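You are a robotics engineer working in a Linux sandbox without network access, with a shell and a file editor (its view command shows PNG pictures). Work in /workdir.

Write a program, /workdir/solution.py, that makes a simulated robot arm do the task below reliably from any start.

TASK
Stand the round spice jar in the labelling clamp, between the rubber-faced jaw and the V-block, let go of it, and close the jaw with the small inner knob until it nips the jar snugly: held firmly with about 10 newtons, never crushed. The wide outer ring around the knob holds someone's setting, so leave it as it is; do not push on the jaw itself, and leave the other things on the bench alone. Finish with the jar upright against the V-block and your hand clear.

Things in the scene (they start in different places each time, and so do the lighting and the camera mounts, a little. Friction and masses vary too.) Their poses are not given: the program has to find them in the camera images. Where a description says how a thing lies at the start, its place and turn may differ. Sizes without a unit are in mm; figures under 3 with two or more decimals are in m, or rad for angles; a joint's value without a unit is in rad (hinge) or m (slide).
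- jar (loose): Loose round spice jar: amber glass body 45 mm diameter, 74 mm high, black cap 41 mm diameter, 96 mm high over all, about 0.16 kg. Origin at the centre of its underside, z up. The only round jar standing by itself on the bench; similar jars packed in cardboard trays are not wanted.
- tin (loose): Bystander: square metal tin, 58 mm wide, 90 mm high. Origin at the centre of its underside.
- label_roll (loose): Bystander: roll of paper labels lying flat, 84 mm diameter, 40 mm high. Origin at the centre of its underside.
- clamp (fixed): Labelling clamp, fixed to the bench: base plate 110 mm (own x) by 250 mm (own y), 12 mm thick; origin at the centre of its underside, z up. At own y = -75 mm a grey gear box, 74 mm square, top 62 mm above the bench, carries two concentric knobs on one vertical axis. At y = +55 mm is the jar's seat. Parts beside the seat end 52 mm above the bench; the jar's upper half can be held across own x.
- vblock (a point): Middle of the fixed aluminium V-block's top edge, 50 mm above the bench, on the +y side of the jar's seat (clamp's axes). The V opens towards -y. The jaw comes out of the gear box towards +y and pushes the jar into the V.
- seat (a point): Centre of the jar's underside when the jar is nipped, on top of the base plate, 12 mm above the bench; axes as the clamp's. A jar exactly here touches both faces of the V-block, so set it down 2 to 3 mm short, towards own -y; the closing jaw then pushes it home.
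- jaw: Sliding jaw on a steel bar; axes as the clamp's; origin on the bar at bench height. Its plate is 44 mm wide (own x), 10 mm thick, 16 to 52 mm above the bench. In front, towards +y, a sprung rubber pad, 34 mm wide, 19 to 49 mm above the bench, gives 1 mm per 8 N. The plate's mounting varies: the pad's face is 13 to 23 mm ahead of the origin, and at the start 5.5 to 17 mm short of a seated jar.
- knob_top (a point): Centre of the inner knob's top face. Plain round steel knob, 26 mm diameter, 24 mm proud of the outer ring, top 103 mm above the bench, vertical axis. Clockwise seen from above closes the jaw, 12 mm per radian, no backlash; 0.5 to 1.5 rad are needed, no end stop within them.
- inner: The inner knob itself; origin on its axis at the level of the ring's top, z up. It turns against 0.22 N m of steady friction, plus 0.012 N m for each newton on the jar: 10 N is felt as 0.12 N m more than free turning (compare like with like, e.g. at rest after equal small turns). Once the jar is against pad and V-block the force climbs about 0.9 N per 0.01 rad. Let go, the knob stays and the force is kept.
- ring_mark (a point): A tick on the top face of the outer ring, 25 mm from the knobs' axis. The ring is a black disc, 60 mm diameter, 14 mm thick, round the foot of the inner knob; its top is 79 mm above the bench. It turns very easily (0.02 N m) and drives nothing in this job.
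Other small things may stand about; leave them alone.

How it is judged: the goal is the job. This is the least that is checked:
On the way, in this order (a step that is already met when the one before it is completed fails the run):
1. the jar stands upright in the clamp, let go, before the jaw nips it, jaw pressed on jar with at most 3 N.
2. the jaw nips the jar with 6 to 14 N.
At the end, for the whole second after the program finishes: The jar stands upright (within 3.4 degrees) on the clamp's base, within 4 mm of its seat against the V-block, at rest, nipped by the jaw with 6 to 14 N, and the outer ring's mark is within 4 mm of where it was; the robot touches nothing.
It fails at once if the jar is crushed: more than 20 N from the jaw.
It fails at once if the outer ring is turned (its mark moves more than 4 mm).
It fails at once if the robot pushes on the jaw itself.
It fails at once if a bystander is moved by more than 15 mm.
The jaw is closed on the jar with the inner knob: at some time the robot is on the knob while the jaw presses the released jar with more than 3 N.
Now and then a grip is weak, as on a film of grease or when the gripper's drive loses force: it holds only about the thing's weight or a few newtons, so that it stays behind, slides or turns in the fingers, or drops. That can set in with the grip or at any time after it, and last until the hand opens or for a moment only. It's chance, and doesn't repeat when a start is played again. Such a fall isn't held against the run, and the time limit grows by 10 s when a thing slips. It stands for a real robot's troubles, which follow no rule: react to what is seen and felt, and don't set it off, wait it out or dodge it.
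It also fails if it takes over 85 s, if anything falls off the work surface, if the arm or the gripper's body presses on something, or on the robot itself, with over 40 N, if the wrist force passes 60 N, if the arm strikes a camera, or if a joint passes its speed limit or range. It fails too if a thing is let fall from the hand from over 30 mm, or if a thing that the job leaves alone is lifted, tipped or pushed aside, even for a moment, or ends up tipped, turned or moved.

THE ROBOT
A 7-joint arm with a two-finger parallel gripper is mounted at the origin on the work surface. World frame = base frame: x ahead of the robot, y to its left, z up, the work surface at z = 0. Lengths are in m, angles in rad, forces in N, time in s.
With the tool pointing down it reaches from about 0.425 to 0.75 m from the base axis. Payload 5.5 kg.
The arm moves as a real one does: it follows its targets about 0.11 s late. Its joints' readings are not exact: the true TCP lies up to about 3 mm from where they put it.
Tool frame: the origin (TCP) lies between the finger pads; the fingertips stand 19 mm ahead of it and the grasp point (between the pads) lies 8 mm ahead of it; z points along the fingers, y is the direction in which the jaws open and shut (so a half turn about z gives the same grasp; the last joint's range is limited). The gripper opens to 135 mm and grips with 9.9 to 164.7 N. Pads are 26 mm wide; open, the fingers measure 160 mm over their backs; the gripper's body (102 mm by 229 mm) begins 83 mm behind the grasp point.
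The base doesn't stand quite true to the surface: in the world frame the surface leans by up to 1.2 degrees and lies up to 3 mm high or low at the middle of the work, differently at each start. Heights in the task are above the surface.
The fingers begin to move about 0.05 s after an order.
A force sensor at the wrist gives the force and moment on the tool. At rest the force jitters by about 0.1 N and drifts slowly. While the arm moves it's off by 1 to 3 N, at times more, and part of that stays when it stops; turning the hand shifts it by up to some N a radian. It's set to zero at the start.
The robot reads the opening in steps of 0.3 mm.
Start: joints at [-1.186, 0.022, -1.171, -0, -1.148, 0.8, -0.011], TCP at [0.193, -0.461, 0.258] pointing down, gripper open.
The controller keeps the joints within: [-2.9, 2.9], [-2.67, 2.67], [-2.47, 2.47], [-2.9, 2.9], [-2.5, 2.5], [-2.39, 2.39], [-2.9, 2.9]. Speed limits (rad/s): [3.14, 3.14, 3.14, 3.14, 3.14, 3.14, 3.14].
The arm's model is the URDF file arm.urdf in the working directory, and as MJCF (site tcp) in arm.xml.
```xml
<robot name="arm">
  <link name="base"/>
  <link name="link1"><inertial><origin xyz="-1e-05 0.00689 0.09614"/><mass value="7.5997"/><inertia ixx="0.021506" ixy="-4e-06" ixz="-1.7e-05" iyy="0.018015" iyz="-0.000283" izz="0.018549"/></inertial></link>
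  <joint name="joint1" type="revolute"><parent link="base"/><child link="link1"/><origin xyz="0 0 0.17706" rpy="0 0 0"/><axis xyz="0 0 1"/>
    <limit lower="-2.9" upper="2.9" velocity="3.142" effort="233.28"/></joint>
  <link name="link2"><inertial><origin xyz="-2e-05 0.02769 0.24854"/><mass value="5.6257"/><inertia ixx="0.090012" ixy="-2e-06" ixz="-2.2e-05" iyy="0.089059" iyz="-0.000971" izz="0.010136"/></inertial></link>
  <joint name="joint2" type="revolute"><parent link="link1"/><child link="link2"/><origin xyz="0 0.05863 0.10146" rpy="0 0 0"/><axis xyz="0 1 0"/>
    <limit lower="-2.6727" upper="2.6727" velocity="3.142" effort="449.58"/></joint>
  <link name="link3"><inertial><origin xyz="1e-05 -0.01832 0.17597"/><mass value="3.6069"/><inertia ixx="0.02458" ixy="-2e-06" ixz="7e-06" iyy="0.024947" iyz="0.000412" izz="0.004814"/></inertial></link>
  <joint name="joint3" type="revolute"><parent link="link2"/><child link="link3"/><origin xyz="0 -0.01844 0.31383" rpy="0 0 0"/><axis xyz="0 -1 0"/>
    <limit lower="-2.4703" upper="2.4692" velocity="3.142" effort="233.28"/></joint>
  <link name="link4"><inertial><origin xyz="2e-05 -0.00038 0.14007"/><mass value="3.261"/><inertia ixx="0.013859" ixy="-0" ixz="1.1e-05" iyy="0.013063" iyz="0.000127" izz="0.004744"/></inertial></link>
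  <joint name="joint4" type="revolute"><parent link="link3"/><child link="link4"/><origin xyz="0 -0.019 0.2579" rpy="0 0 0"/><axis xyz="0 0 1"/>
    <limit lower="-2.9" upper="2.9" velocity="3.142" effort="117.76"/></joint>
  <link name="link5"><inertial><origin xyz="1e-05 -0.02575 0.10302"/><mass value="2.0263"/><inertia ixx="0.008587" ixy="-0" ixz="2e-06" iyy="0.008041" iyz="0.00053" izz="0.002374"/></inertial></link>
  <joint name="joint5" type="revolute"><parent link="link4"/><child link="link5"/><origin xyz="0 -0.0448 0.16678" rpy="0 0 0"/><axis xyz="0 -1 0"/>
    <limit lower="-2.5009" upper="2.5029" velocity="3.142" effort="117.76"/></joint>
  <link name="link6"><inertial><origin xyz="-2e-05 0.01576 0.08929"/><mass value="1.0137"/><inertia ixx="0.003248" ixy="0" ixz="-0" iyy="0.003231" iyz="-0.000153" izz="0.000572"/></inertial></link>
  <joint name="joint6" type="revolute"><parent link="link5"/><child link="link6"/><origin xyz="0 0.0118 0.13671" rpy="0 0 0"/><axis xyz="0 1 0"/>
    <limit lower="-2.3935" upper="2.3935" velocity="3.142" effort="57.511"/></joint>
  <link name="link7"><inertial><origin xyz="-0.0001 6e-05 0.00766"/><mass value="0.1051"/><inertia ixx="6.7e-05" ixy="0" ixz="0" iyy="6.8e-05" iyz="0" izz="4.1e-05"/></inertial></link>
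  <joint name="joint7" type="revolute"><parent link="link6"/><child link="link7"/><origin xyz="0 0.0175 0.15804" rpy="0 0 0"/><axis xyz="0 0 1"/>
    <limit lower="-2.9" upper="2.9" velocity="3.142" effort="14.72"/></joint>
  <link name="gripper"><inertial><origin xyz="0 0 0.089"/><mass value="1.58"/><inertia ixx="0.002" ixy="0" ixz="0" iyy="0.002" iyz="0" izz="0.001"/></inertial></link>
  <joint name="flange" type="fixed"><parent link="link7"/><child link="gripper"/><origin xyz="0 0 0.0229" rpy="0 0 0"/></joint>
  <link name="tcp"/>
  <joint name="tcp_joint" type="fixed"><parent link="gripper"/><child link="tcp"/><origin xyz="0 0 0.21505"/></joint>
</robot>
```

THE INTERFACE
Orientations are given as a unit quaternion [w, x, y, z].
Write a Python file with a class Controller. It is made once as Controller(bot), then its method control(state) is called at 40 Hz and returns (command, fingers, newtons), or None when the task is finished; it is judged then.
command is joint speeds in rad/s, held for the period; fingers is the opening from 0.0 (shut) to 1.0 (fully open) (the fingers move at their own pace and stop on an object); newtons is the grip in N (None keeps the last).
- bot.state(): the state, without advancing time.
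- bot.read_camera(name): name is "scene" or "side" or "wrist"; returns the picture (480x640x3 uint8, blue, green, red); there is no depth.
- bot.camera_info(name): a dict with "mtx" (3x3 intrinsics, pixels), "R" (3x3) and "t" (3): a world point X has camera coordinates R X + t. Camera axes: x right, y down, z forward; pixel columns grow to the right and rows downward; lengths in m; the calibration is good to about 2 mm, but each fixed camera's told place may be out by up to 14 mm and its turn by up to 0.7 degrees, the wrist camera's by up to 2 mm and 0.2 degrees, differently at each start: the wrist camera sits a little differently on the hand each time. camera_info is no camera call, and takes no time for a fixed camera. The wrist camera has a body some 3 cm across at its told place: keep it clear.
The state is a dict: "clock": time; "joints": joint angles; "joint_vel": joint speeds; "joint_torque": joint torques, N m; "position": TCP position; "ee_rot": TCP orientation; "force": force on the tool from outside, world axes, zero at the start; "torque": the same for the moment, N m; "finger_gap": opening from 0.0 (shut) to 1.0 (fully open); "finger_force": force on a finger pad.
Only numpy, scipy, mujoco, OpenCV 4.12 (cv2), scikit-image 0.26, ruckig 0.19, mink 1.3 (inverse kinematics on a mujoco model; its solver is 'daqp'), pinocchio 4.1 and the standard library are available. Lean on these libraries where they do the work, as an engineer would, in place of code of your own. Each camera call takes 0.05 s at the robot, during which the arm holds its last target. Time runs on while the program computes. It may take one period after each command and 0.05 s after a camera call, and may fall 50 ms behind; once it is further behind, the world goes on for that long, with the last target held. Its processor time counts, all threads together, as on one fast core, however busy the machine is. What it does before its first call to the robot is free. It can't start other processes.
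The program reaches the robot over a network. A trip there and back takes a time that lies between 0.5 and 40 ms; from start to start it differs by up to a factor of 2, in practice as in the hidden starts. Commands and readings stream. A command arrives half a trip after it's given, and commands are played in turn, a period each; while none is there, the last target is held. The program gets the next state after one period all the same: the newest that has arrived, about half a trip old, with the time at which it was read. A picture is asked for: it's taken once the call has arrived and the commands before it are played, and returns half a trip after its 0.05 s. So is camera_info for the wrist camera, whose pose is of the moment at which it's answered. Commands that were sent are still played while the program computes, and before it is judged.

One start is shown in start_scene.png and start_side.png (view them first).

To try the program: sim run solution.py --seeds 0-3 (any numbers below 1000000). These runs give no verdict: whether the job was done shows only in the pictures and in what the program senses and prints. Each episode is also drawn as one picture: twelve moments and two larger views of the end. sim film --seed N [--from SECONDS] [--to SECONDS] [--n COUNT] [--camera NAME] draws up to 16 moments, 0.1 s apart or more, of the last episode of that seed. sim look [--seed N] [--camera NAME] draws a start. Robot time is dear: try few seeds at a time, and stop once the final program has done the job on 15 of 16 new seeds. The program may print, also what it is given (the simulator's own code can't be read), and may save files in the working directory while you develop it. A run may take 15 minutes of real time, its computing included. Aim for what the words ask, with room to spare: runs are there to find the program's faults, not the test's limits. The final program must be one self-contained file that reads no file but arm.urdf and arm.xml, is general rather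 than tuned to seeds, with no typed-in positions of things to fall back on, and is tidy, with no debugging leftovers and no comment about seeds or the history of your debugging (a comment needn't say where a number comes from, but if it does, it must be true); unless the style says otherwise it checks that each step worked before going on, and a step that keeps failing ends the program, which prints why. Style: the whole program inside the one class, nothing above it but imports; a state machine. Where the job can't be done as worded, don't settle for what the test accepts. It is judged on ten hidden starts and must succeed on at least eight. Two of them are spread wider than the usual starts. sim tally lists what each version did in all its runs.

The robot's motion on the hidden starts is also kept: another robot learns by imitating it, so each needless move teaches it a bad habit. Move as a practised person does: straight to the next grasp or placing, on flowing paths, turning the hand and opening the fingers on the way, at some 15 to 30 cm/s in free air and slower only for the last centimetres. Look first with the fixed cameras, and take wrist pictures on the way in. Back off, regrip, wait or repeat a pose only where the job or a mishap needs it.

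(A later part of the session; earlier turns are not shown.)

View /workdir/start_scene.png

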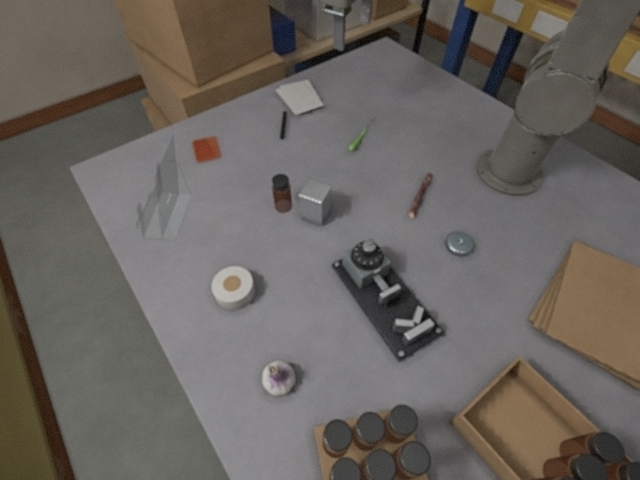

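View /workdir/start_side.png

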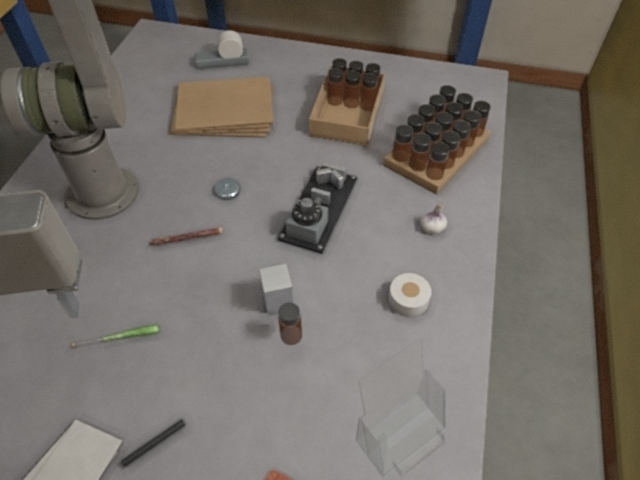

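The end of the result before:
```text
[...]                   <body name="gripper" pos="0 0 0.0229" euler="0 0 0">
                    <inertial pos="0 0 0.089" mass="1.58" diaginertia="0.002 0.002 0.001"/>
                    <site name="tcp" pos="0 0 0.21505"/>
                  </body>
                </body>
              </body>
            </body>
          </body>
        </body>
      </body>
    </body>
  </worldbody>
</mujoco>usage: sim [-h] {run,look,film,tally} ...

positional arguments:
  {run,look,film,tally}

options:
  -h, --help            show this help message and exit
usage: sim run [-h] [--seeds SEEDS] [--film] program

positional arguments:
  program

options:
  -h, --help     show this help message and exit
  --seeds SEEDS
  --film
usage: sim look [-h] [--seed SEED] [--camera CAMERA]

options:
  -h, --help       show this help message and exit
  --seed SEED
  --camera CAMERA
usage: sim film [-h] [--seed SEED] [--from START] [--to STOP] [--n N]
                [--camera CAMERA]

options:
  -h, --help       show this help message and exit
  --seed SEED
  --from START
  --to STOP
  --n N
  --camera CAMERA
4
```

```bash
cd /workdir; time sim look --seed 1; sim look --seed 1 --camera wrist; sim look --seed 2 --camera side; ls -la pics; sim tally
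```

```text
picture: /workdir/pics/look_1.png
picture: /workdir/pics/look_2.png
picture: /workdir/pics/look_3.png
total 1080
drwxr-xr-x 2 agent agent   4096 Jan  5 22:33 .
drwxr-xr-x 3 agent agent   4096 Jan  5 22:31 ..
-rw-r--r-- 1 agent agent 401867 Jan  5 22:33 look_1.png
-rw-r--r-- 1 agent agent 326947 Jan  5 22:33 look_2.png
-rw-r--r-- 1 agent agent 363576 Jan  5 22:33 look_3.png
no runs yet

real	0m2.851s
user	0m0.016s
sys	0m0.013s
```

View /workdir/pics/look_1.png

View /workdir/pics/look_2.png

View /workdir/pics/look_3.png

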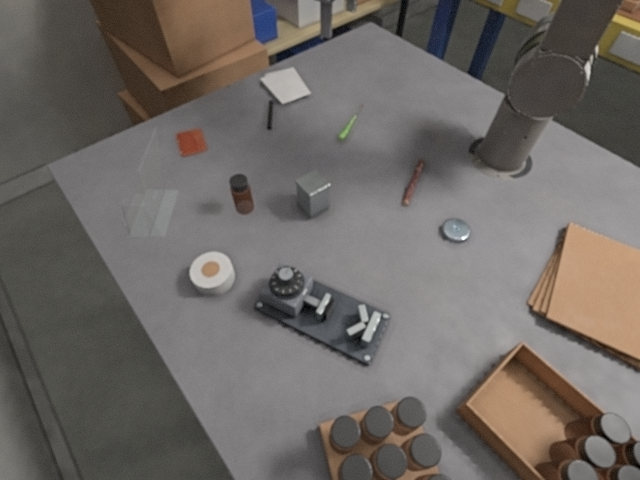

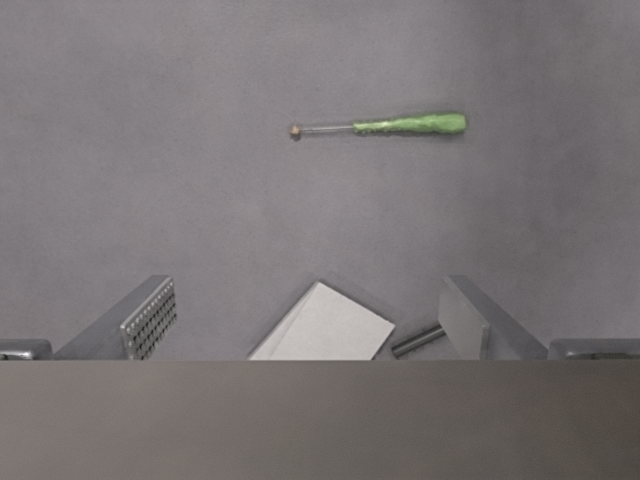

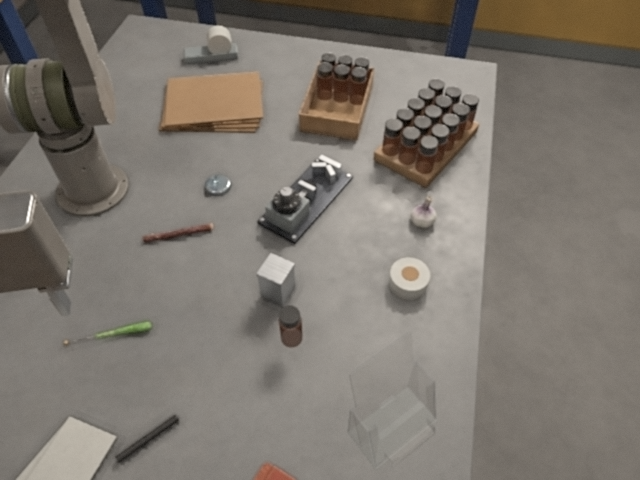

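```bash
cd /workdir; mkdir -p dev/cap; cat > dev/cap.py <<'E'
import numpy as np, pickle, time, os
class Controller:
    def __init__(s,bot): s.bot=bot
    def control(s,st):
        d={'st':st}
        for n in ('scene','side','wrist'):
            d[n]=(s.bot.read_camera(n),s.bot.camera_info(n))
        name='%d'%(time.time()*1000)
        pickle.dump(d,open('/workdir/dev/cap/%s.pkl'%name,'wb'))
        print('saved',name)
        np.set_printoptions(precision=4,suppress=True)
        for n in ('scene','side','wrist'):
            i=d[n][1]; R=np.array(i['R']); print(n,-R.T@np.array(i['t']),np.array(i['mtx'])[[0,1,0,1],[0,1,2,2]],R.ravel())
        print(st, s.bot.state()['clock'])
        return None
E
time sim run dev/cap.py --seeds 0-1; ls dev/cap pics
```

```text
seed 0: ran (1.47 s)
  peaks (forces smoothed over 0.04 s; joint_speed as a share of its limit): {'wrist_N': 0.03, 'joint_speed': 0.0}
  printed:
    saved 1799188439224
    scene [0.8576 0.2633 0.7443] [370.8292 370.8292 317.3092 239.1981] [-0.7972  0.6034  0.0206  0.4934  0.6708 -0.5537 -0.3479 -0.4312 -0.8325]
    side [ 0.7617 -0.7985  0.9581] [551.3443 551.3443 325.9062 244.7402] [ 0.9732  0.2297  0.0026  0.1778 -0.7458 -0.642  -0.1456  0.6252 -0.7667]
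    wrist [ 0.1635 -0.3817  0.4321] [406.0749 406.0749 317.9374 239.2389] [ 0.9227  0.3855 -0.001   0.3719 -0.8895  0.2653  0.1014 -0.2452 -0.9642]
    {'clock': 0.0, 'joints': array([-1.1864,  0.023 , -1.1716,  0.0001, -1.1482,  0.8002, -0.0114]), 'joint_vel': array([-0.0022, -0.0009, -0.0014,  0.    ,  0.0009,  0.0035,  0.0003]), 'joint_torque': array([ -0.2107, -39.9663,  39.5977,  -1.7765,   4.1619,  -0.0608,
             0.0059]), 'position': array([ 0.1927, -0.461 ,  0.257 ]), 'ee_rot': array([-0.0005,  0.5543,  0.8323,  0.0004]), 'force': array([0., 0., 0.]), 'torque': array([-0.0034, -0.0022, -0.0051]), 'finger_force': 0.0, 'finger_gap': 1.0010062148564665} 0.1667
seed 1: ran (1.48 s)
  peaks (forces smoothed over 0.04 s; joint_speed as a share of its limit): {'wrist_N': 0.03, 'joint_speed': 0.0}
  printed:
    saved 1799188438582
    scene [0.875  0.2532 0.6867] [370.8292 370.8292 317.3092 239.1981] [-0.7676  0.6407  0.0182  0.5194  0.6384 -0.568  -0.3755 -0.4265 -0.8229]
    side [ 0.7773 -0.7732  0.9765] [551.3443 551.3443 325.9062 244.7402] [ 0.9791  0.1996 -0.0382  0.1328 -0.771  -0.6228 -0.1537  0.6048 -0.7814]
    wrist [ 0.1635 -0.3817  0.4321] [406.0749 406.0749 317.9374 239.2389] [ 0.9227  0.3855 -0.001   0.3719 -0.8895  0.2653  0.1014 -0.2452 -0.9642]
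    {'clock': 0.0, 'joints': array([-1.1864,  0.023 , -1.1716,  0.0001, -1.1481,  0.8002, -0.0114]), 'joint_vel': array([-0.0019, -0.0001,  0.0023,  0.0018,  0.0016,  0.0019,  0.0008]), 'joint_torque': array([  0.6318, -52.4575,  39.625 ,  -2.0337,   4.1187,  -0.0306,
             0.0053]), 'position': array([ 0.1927, -0.461 ,  0.257 ]), 'ee_rot': array([-0.0005,  0.5543,  0.8323,  0.0004]), 'force': array([0., 0., 0.]), 'torque': array([ 0.005 , -0.0115,  0.0034]), 'finger_force': 0.0, 'finger_gap': 1.0010062148564665} 0.1833
2 run
dev/cap:
1799188438582.pkl
1799188439224.pkl

pics:
look_1.png
look_2.png
look_3.png

real	0m4.119s
user	0m0.026s
sys	0m0.004s
```

```bash
cd /workdir; mv dev/cap/1799188439224.pkl dev/cap/s0.pkl; mv dev/cap/1799188438582.pkl dev/cap/s1.pkl
sim run dev/cap.py --seeds 2-23 > dev/o.txt; python3 - <<'E'
import re,os
t=open('dev/o.txt').read()
for s,n in re.findall(r'seed (\d+):.*?saved (\d+)',t,re.S): os.rename(f'dev/cap/{n}.pkl',f'dev/cap/s{s}.pkl')
import pickle,cv2,numpy as np
def ortho(img,i,z=0.012,x0=0.25,x1=0.9,y0=-0.45,y1=0.35,res=0.002):
    xs=np.arange(x0,x1,res); ys=np.arange(y1,y0,-res)
    X,Y=np.meshgrid(xs,ys); P=np.stack([X,Y,X*0+z],-1)@np.array(i['R']).T+i['t']; P=P@np.array(i['mtx']).T
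    return cv2.remap(img,(P[...,0]/P[...,2]).astype('f'),(P[...,1]/P[...,2]).astype('f'),cv2.INTER_LINEAR)
for cam in('scene','side'):
    ims=[]
    for s in range(24):
        d=pickle.load(open(f'dev/cap/s{s}.pkl','rb')); o=ortho(*d[cam],res=.0022); cv2.putText(o,str(s),(5,20),0,.7,(0,255,255),2); ims.append(o)
    cv2.imwrite(f'dev/{cam}.png',np.vstack([np.hstack(ims[i:i+6]) for i in range(0,24,6)]))
E
```

View /workdir/dev/scene.png

View /workdir/dev/side.png

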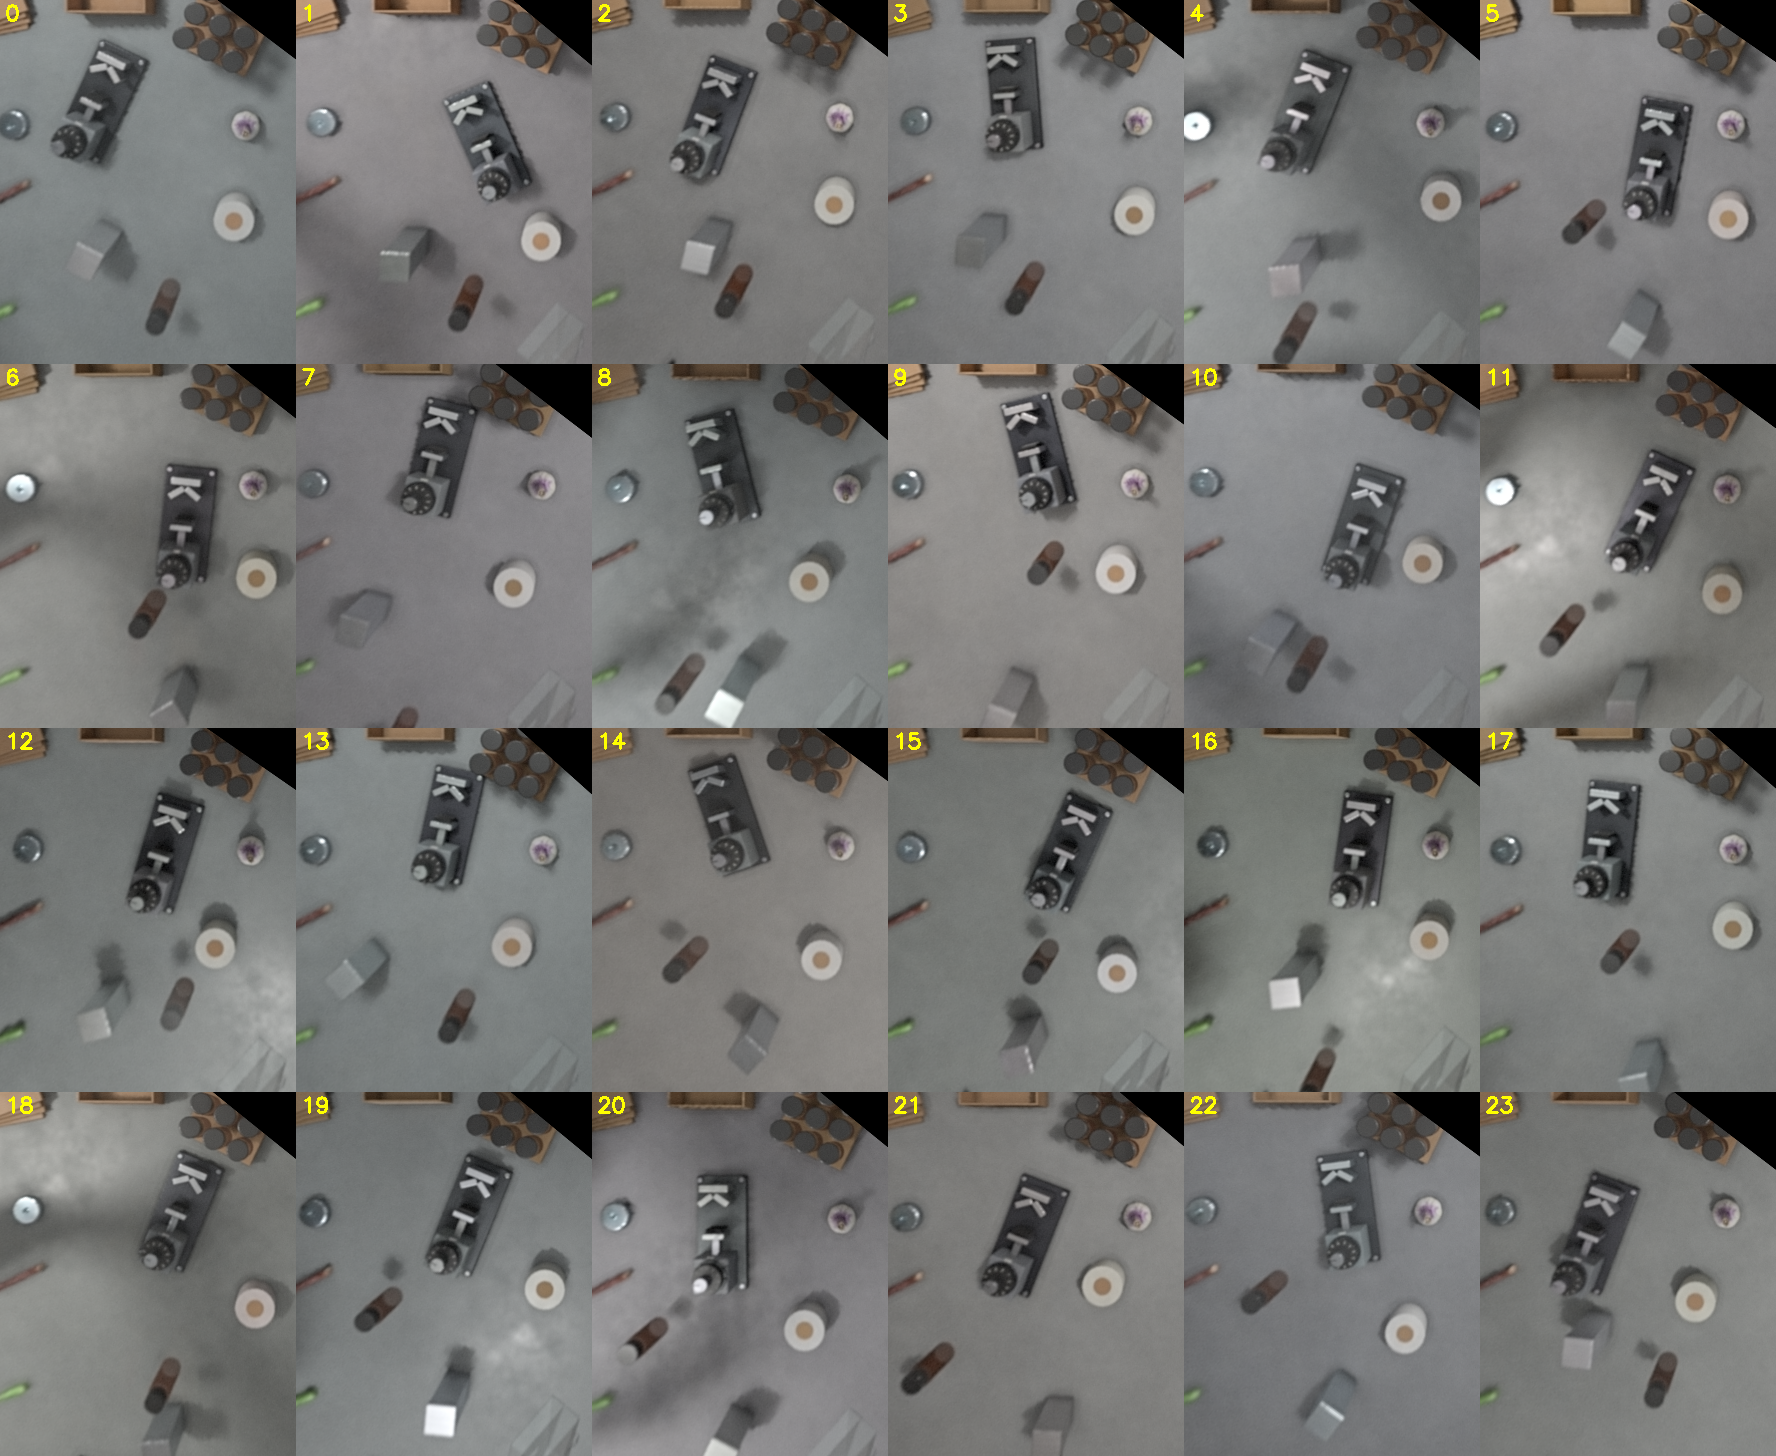

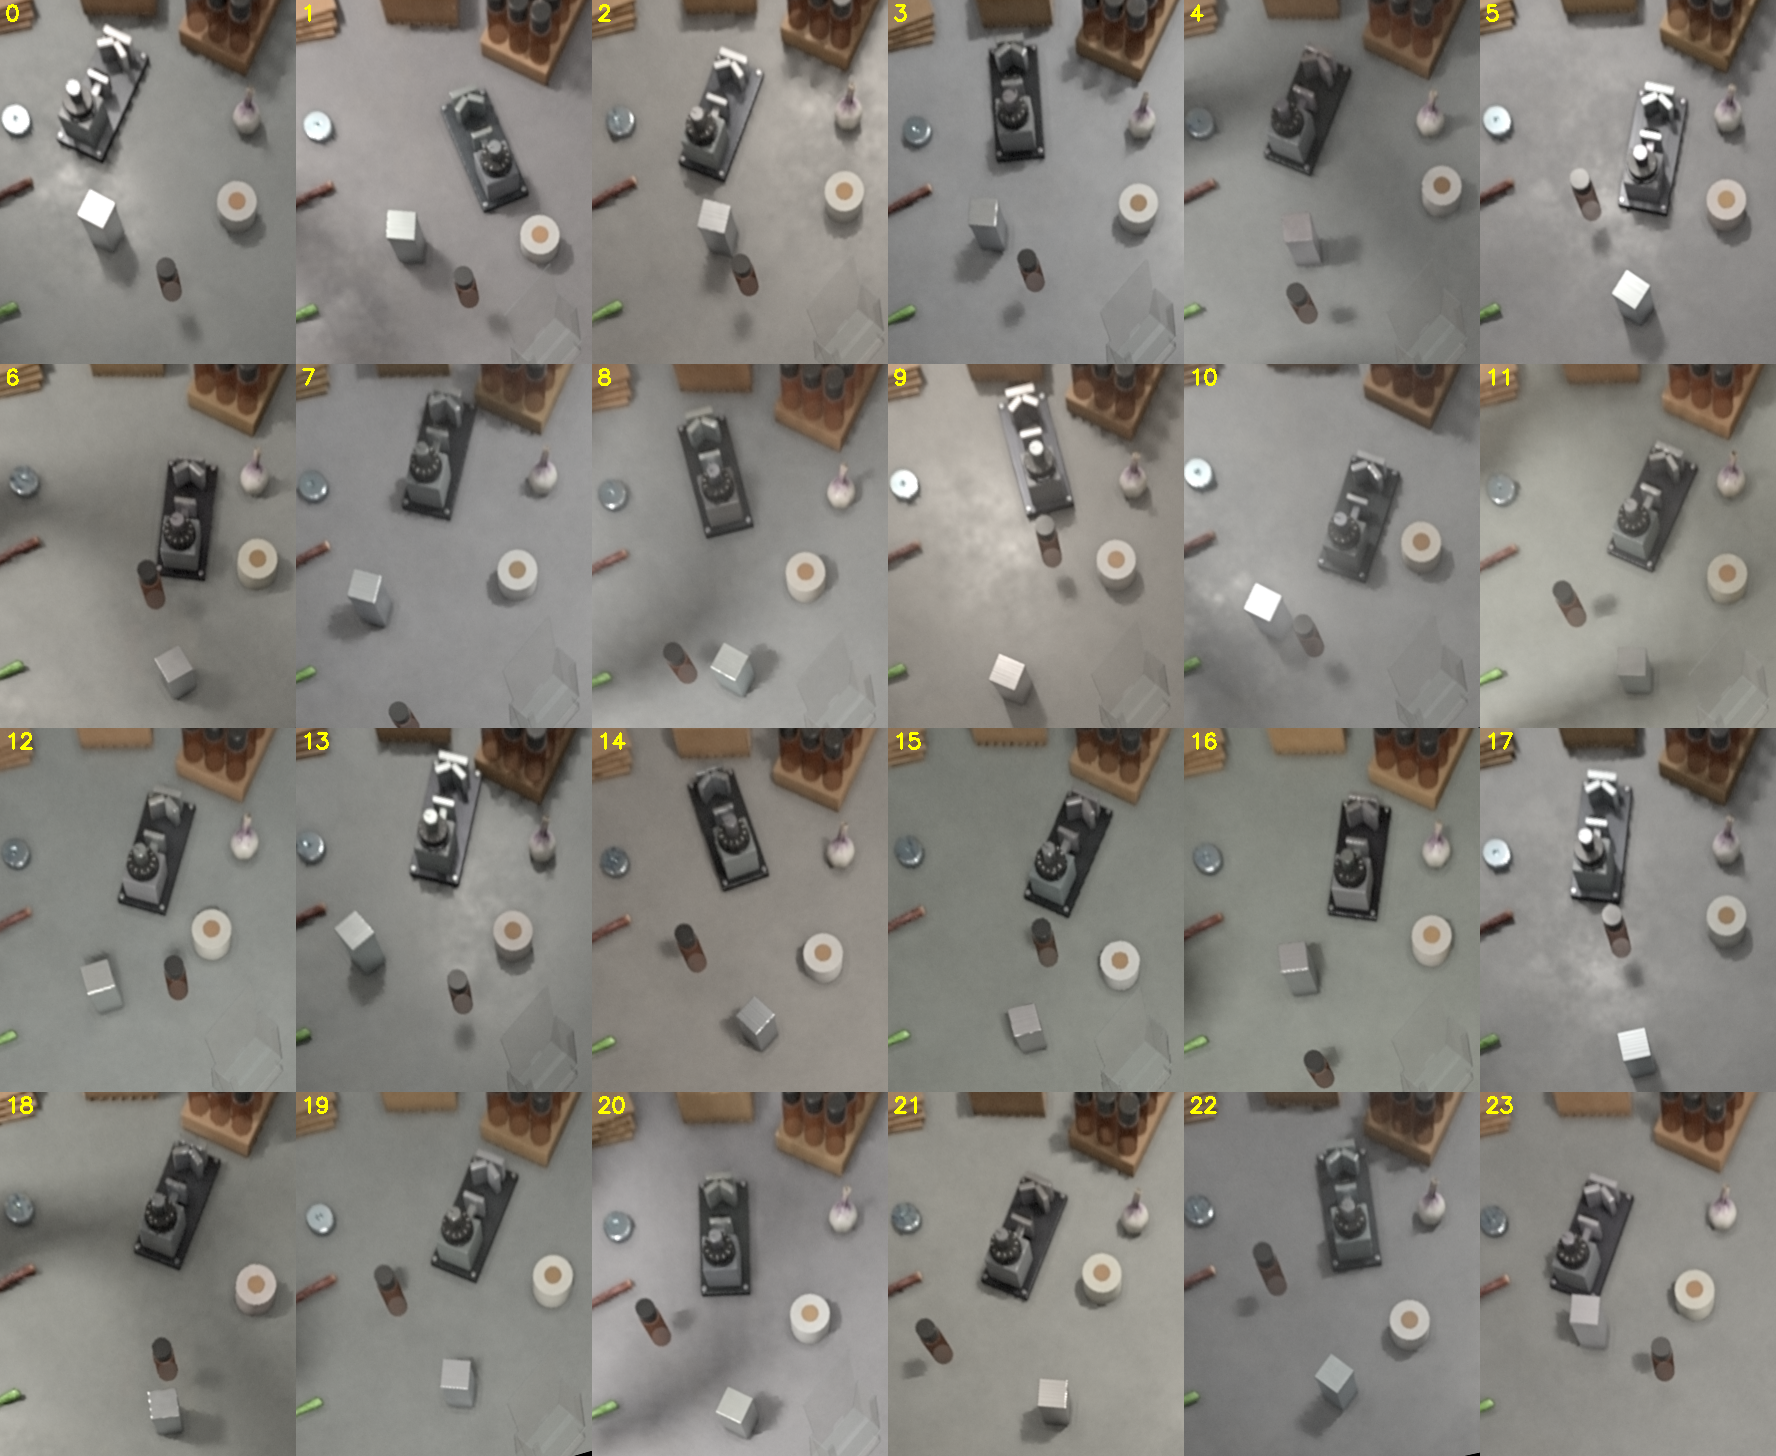

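```bash
cd /workdir; cat > dev/probe.py <<'E'
import numpy as np, pickle, time, mujoco, mink, ruckig
from scipy.spatial.transform import Rotation as Rot
class Controller:
    def __init__(s,bot):
        s.bot=bot; s.m=mujoco.MjModel.from_xml_path('arm.xml'); s.c=mink.Configuration(s.m)
        s.ft=mink.FrameTask('tcp','site',1.,.5); s.pt=mink.PostureTask(s.m,1e-3); s.log=[]; s.pics=[]; s.g=s.run(); s.f=1.
    def control(s,st):
        s.st=st
        try: v=next(s.g)
        except StopIteration:
            pickle.dump((s.log,s.pics),open('dev/probe.pkl','wb')); return None
        s.log.append((st,s.c.q.copy())); return v,s.f,20
    def pic(s):
        a=s.bot.state(); im=s.bot.read_camera('wrist'); b=s.bot.state(); s.pics.append((im,a,b,None))
    def go(s,p,yaw,T,shots=()):
        p0,y0=s.p,s.yaw; n=int(T*40)
        for i in range(1,n+17):
            u=min(1,i/n); u=u**3*(10-15*u+6*u*u); s.p=p0+(np.array(p)-p0)*u; s.yaw=y0+(yaw-y0)*u
            R=Rot.from_euler('xz',[np.pi,s.yaw]).as_matrix()
            s.ft.set_target(mink.SE3.from_rotation_and_translation(mink.SO3.from_matrix(R),s.p))
            q=s.c.q.copy()
            for k in range(2): s.c.integrate_inplace(mink.solve_ik(s.c,[s.ft,s.pt],.025,'daqp',damping=1e-4),.025)
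            if i in shots: s.pic()
            yield (s.c.q-q)/.025
        s.pic(); s.pics[-1]=s.pics[-1][:3]+(s.bot.camera_info('wrist'),)
        print(np.round(s.c.q,3),np.round(s.st['joints']-s.c.q,4),np.round(s.st['position']-s.p,4),s.st['force'].round(2),s.st['torque'].round(3))
    def run(s):
        s.c.update(s.st['joints']); s.pt.set_target(s.st['joints']); s.p=s.st['position']; s.yaw=1.9665
        y=np.pi/2-.45
        yield from s.go([.62,-.288,.2],y,2.5)
        yield from s.go([.62,-.288,.145],y,.7)
        yield from s.go([.45,.06,.19],y,2.5,(60,75))
        yield from s.go([.5,.168,.15],y,1.,(20,))
        yield from s.go([.477,.119,.15],y+1.57,1.5)
        s.f=.4
        yield from s.go([.477,.119,.15],y+3.,1.5)
E
sim run dev/probe.py --seeds 0; python3 - <<'E'
import pickle,cv2,numpy as np
log,pics=pickle.load(open('dev/probe.pkl','rb'))
for im,a,b,i in pics: print(a['clock'],b['clock'],i is None)
r=[p[0] for p in pics if p[3]]
cv2.imwrite('dev/a.png',np.vstack([np.hstack(r[:3]),np.hstack(r[3:])]))
print(np.round(np.diff([l[0]['clock'] for l in log]),4)[:260])
E
```

View /workdir/dev/a.png

```text
seed 0: ran (13.99 s)
  peaks (forces smoothed over 0.04 s; joint_speed as a share of its limit): {'wrist_N': 3.37, 'joint_speed': 0.65}
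  printed:
    [-0.443  0.539 -0.743  0.    -0.853  1.007  1.578] [-0.0001 -0.0004  0.0012  0.0001 -0.0006 -0.0008 -0.    ] [ 0.0004 -0.0003  0.0009] [ 0.94 -0.64 -0.26] [ 0.001 -0.042 -0.   ]
    [-0.443  0.532 -0.855  0.    -0.857  0.897  1.578] [ 0.     -0.0007 -0.0002  0.0001  0.0017  0.0006 -0.    ] [ 0.0005 -0.0002  0.0005] [ 0.36 -0.05  0.32] [ 0.01  -0.033 -0.01 ]
    [ 0.12  -0.122 -1.44   0.    -1.19   0.633  2.141] [-0.0001 -0.0004  0.0006  0.0001 -0.0003 -0.0007  0.    ] [0.0004 0.     0.0004] [ 0.4  -0.   -0.18] [ 0.003 -0.025 -0.009]
    [ 0.313  0.082 -1.337  0.    -1.08   0.643  2.334] [ 0.     -0.0007  0.0004  0.0001  0.0003 -0.0005  0.0001] [0.0006 0.0003 0.0006] [ 0.42 -0.49  0.09] [ 0.001 -0.027 -0.011]
    [ 0.233 -0.017 -1.431  0.    -1.124  0.603  0.684] [0.0008 0.0007 0.0018 0.0001 0.001  0.0016 0.0004] [0.0005 0.0005 0.0006] [-0.43 -0.24  0.13] [-0.005  0.054 -0.005]
    [ 0.233 -0.018 -1.432  0.    -1.123  0.604 -0.746] [-0.0001 -0.0005  0.0006  0.0001 -0.0004 -0.0004 -0.    ] [0.0002 0.0001 0.0005] [-1.46 -0.97  0.05] [-0.065  0.053 -0.023]
seed 0 drawn, picture: /workdir/pics/film_25_0.png
1 run
2.9 2.9667 False
4.0667 4.1333 False
5.6083 5.675 True
6.05 6.1083 True
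7.1583 7.225 False
7.7 7.7667 True
8.6917 8.75 False
10.6583 10.7167 False
12.625 12.6833 False
[0.025  0.025  0.025  0.025  0.025  0.025  0.025  0.025  0.025  0.025
 0.025  0.025  0.025  0.025  0.025  0.025  0.025  0.025  0.025  0.025
 0.025  0.025  0.025  0.025  0.025  0.025  0.025  0.025  0.025  0.025
 0.025  0.025  0.025  0.025  0.025  0.025  0.025  0.025  0.025  0.025
 0.025  0.025  0.025  0.025  0.025  0.025  0.025  0.025  0.025  0.025
 0.025  0.025  0.025  0.025  0.025  0.025  0.025  0.025  0.025  0.025
 0.025  0.025  0.025  0.025  0.025  0.025  0.025  0.025  0.025  0.025
 0.025  0.025  0.025  0.025  0.025  0.025  0.025  0.025  0.025  0.025
 0.025  0.025  0.025  0.025  0.025  0.025  0.025  0.025  0.025  0.025
 0.025  0.025  0.025  0.025  0.025  0.025  0.025  0.025  0.025  0.025
 0.025  0.025  0.025  0.025  0.025  0.025  0.025  0.025  0.025  0.025
 0.025  0.025  0.025  0.025  0.025  0.025  0.0917 0.025  0.025  0.025
 0.025  0.025  0.025  0.025  0.025  0.025  0.025  0.025  0.025  0.025
 0.025  0.025  0.025  0.025  0.025  0.025  0.025  0.025  0.025  0.025
 0.025  0.025  0.025  0.025  0.025  0.025  0.025  0.025  0.025  0.025
 0.025  0.025  0.025  0.025  0.025  0.025  0.025  0.025  0.025  0.025
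 0.0916 0.025  0.025  0.025  0.025  0.025  0.025  0.025  0.025  0.025
 0.025  0.025  0.025  0.025  0.025  0.025  0.025  0.025  0.025  0.025
 0.025  0.025  0.025  0.025  0.025  0.025  0.025  0.025  0.025  0.025
 0.025  0.025  0.025  0.025  0.025  0.025  0.025  0.025  0.025  0.025
 0.025  0.025  0.025  0.025  0.025  0.025  0.025  0.025  0.025  0.025
 0.025  0.025  0.025  0.025  0.025  0.025  0.025  0.025  0.025  0.0917
 0.025  0.025  0.025  0.025  0.025  0.025  0.025  0.025  0.025  0.025
 0.025  0.025  0.025  0.025  0.0833 0.025  0.025  0.025  0.025  0.025
 0.025  0.025  0.025  0.025  0.025  0.025  0.025  0.025  0.025  0.025
 0.025  0.025  0.025  0.025  0.025  0.025  0.025  0.025  0.025  0.025 ]
```

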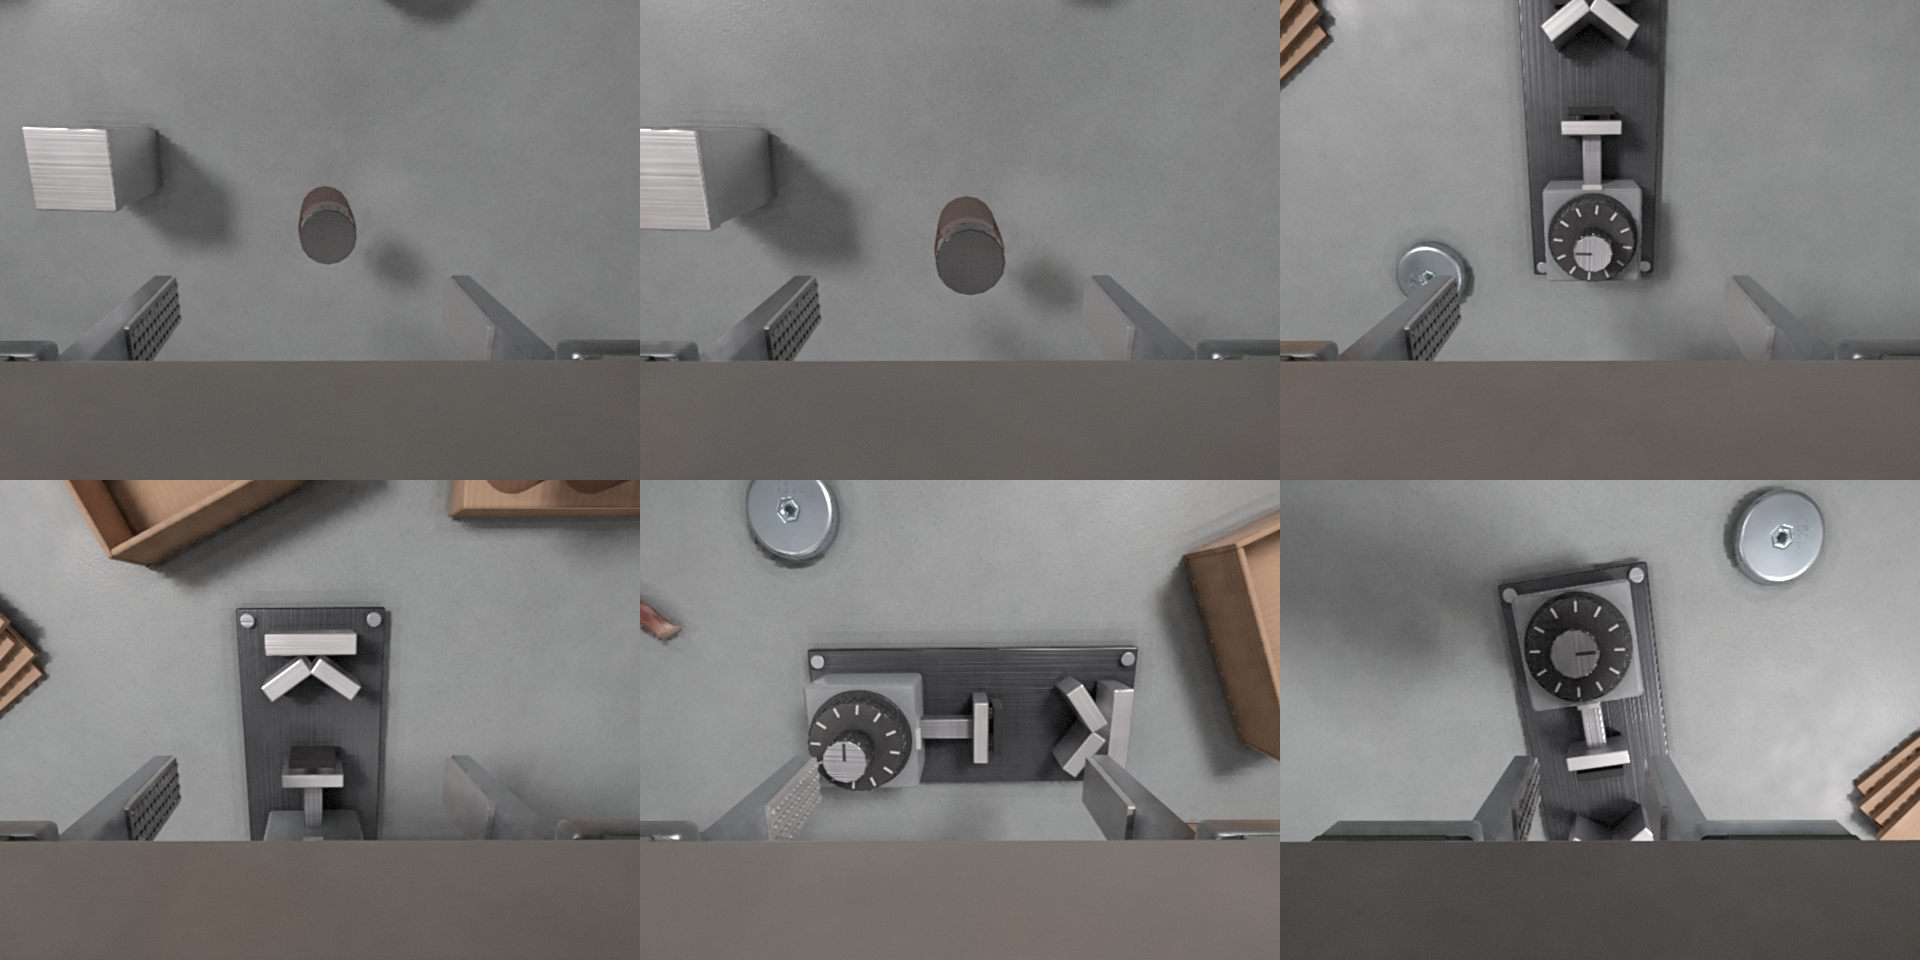

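```bash
cd /workdir; cat > dev/m1.py <<'E'
import pickle,cv2,numpy as np
from scipy.spatial.transform import Rotation as Rot
from scipy.optimize import least_squares
np.set_printoptions(precision=4,suppress=True,linewidth=150)
log,pics=pickle.load(open('dev/probe.pkl','rb'))
P=[p for p in pics if p[3]]
for im,a,b,i in P:
    R=Rot.from_quat(b['ee_rot'],scalar_first=True).as_matrix(); c=-np.array(i['R']).T@i['t']
    print(R.T@(c-b['position']),Rot.from_matrix(np.array(i['R'])@R).as_rotvec())
def proj(i,X):
    p=(X@np.array(i['R']).T+i['t'])@np.array(i['mtx']).T; return p[...,:2]/p[...,2:]
obs=[(3,(-55,125,12),(236.5,128)),(3,(55,125,12),(385,127)),(2,(0,-75,103),(312.5,253)),(2,(-55,-125,12),(254,274))]
def W(x,X): return Rot.from_euler('z',x[3]).apply(X)+x[:3]
r=least_squares(lambda x:np.concatenate([proj(P[k][3],W(x,np.array(X)/1e3))-u for k,X,u in obs]),[.47,.12,0,-.45]); print(r.x,r.fun)
out=[]
for k,z in((3,.05),(4,.05),(2,.052),(5,.079)):
    X,Y=np.meshgrid(np.arange(-60,60,.25)/1e3,np.arange(130,-130,-.25)/1e3)
    u=proj(P[k][3],W(r.x,np.stack([X,Y,X*0+z],-1).reshape(-1,3))).reshape(X.shape+(2,)).astype('f')
    out.append(cv2.remap(P[k][0],u,None,cv2.INTER_CUBIC))
cv2.imwrite('dev/a.png',np.hstack(out))
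o=[]
for s in range(12):
    im=pickle.load(open(f'dev/cap/s{s}.pkl','rb'))['wrist'][0]
    o.append(cv2.resize(np.hstack([im[265:375,0:190],im[265:375,435:640]]),None,fx=2.2,fy=2.2,interpolation=cv2.INTER_CUBIC))
cv2.imwrite('dev/b.png',np.hstack([np.vstack(o[:6]),np.vstack(o[6:])]))
E
python3 dev/m1.py
```

View /workdir/dev/a.png

View /workdir/dev/b.png

```text
[ 0.0846  0.0037 -0.175 ] [ 0.2109  0.2127 -1.5603]
[ 0.0846  0.0037 -0.175 ] [ 0.211   0.2126 -1.5603]
[ 0.0846  0.0037 -0.175 ] [ 0.211   0.2126 -1.5603]
[ 0.0846  0.0037 -0.175 ] [ 0.211   0.2126 -1.5603]
[ 0.0846  0.0037 -0.175 ] [ 0.211   0.2127 -1.5603]
[ 0.0846  0.0037 -0.175 ] [ 0.2109  0.2127 -1.5603]
[ 0.483   0.1316  0.0017 -0.4367] [ 0.3644  0.5523  0.3074 -0.5111 -0.8808 -1.0288  0.3721  1.3599]
```

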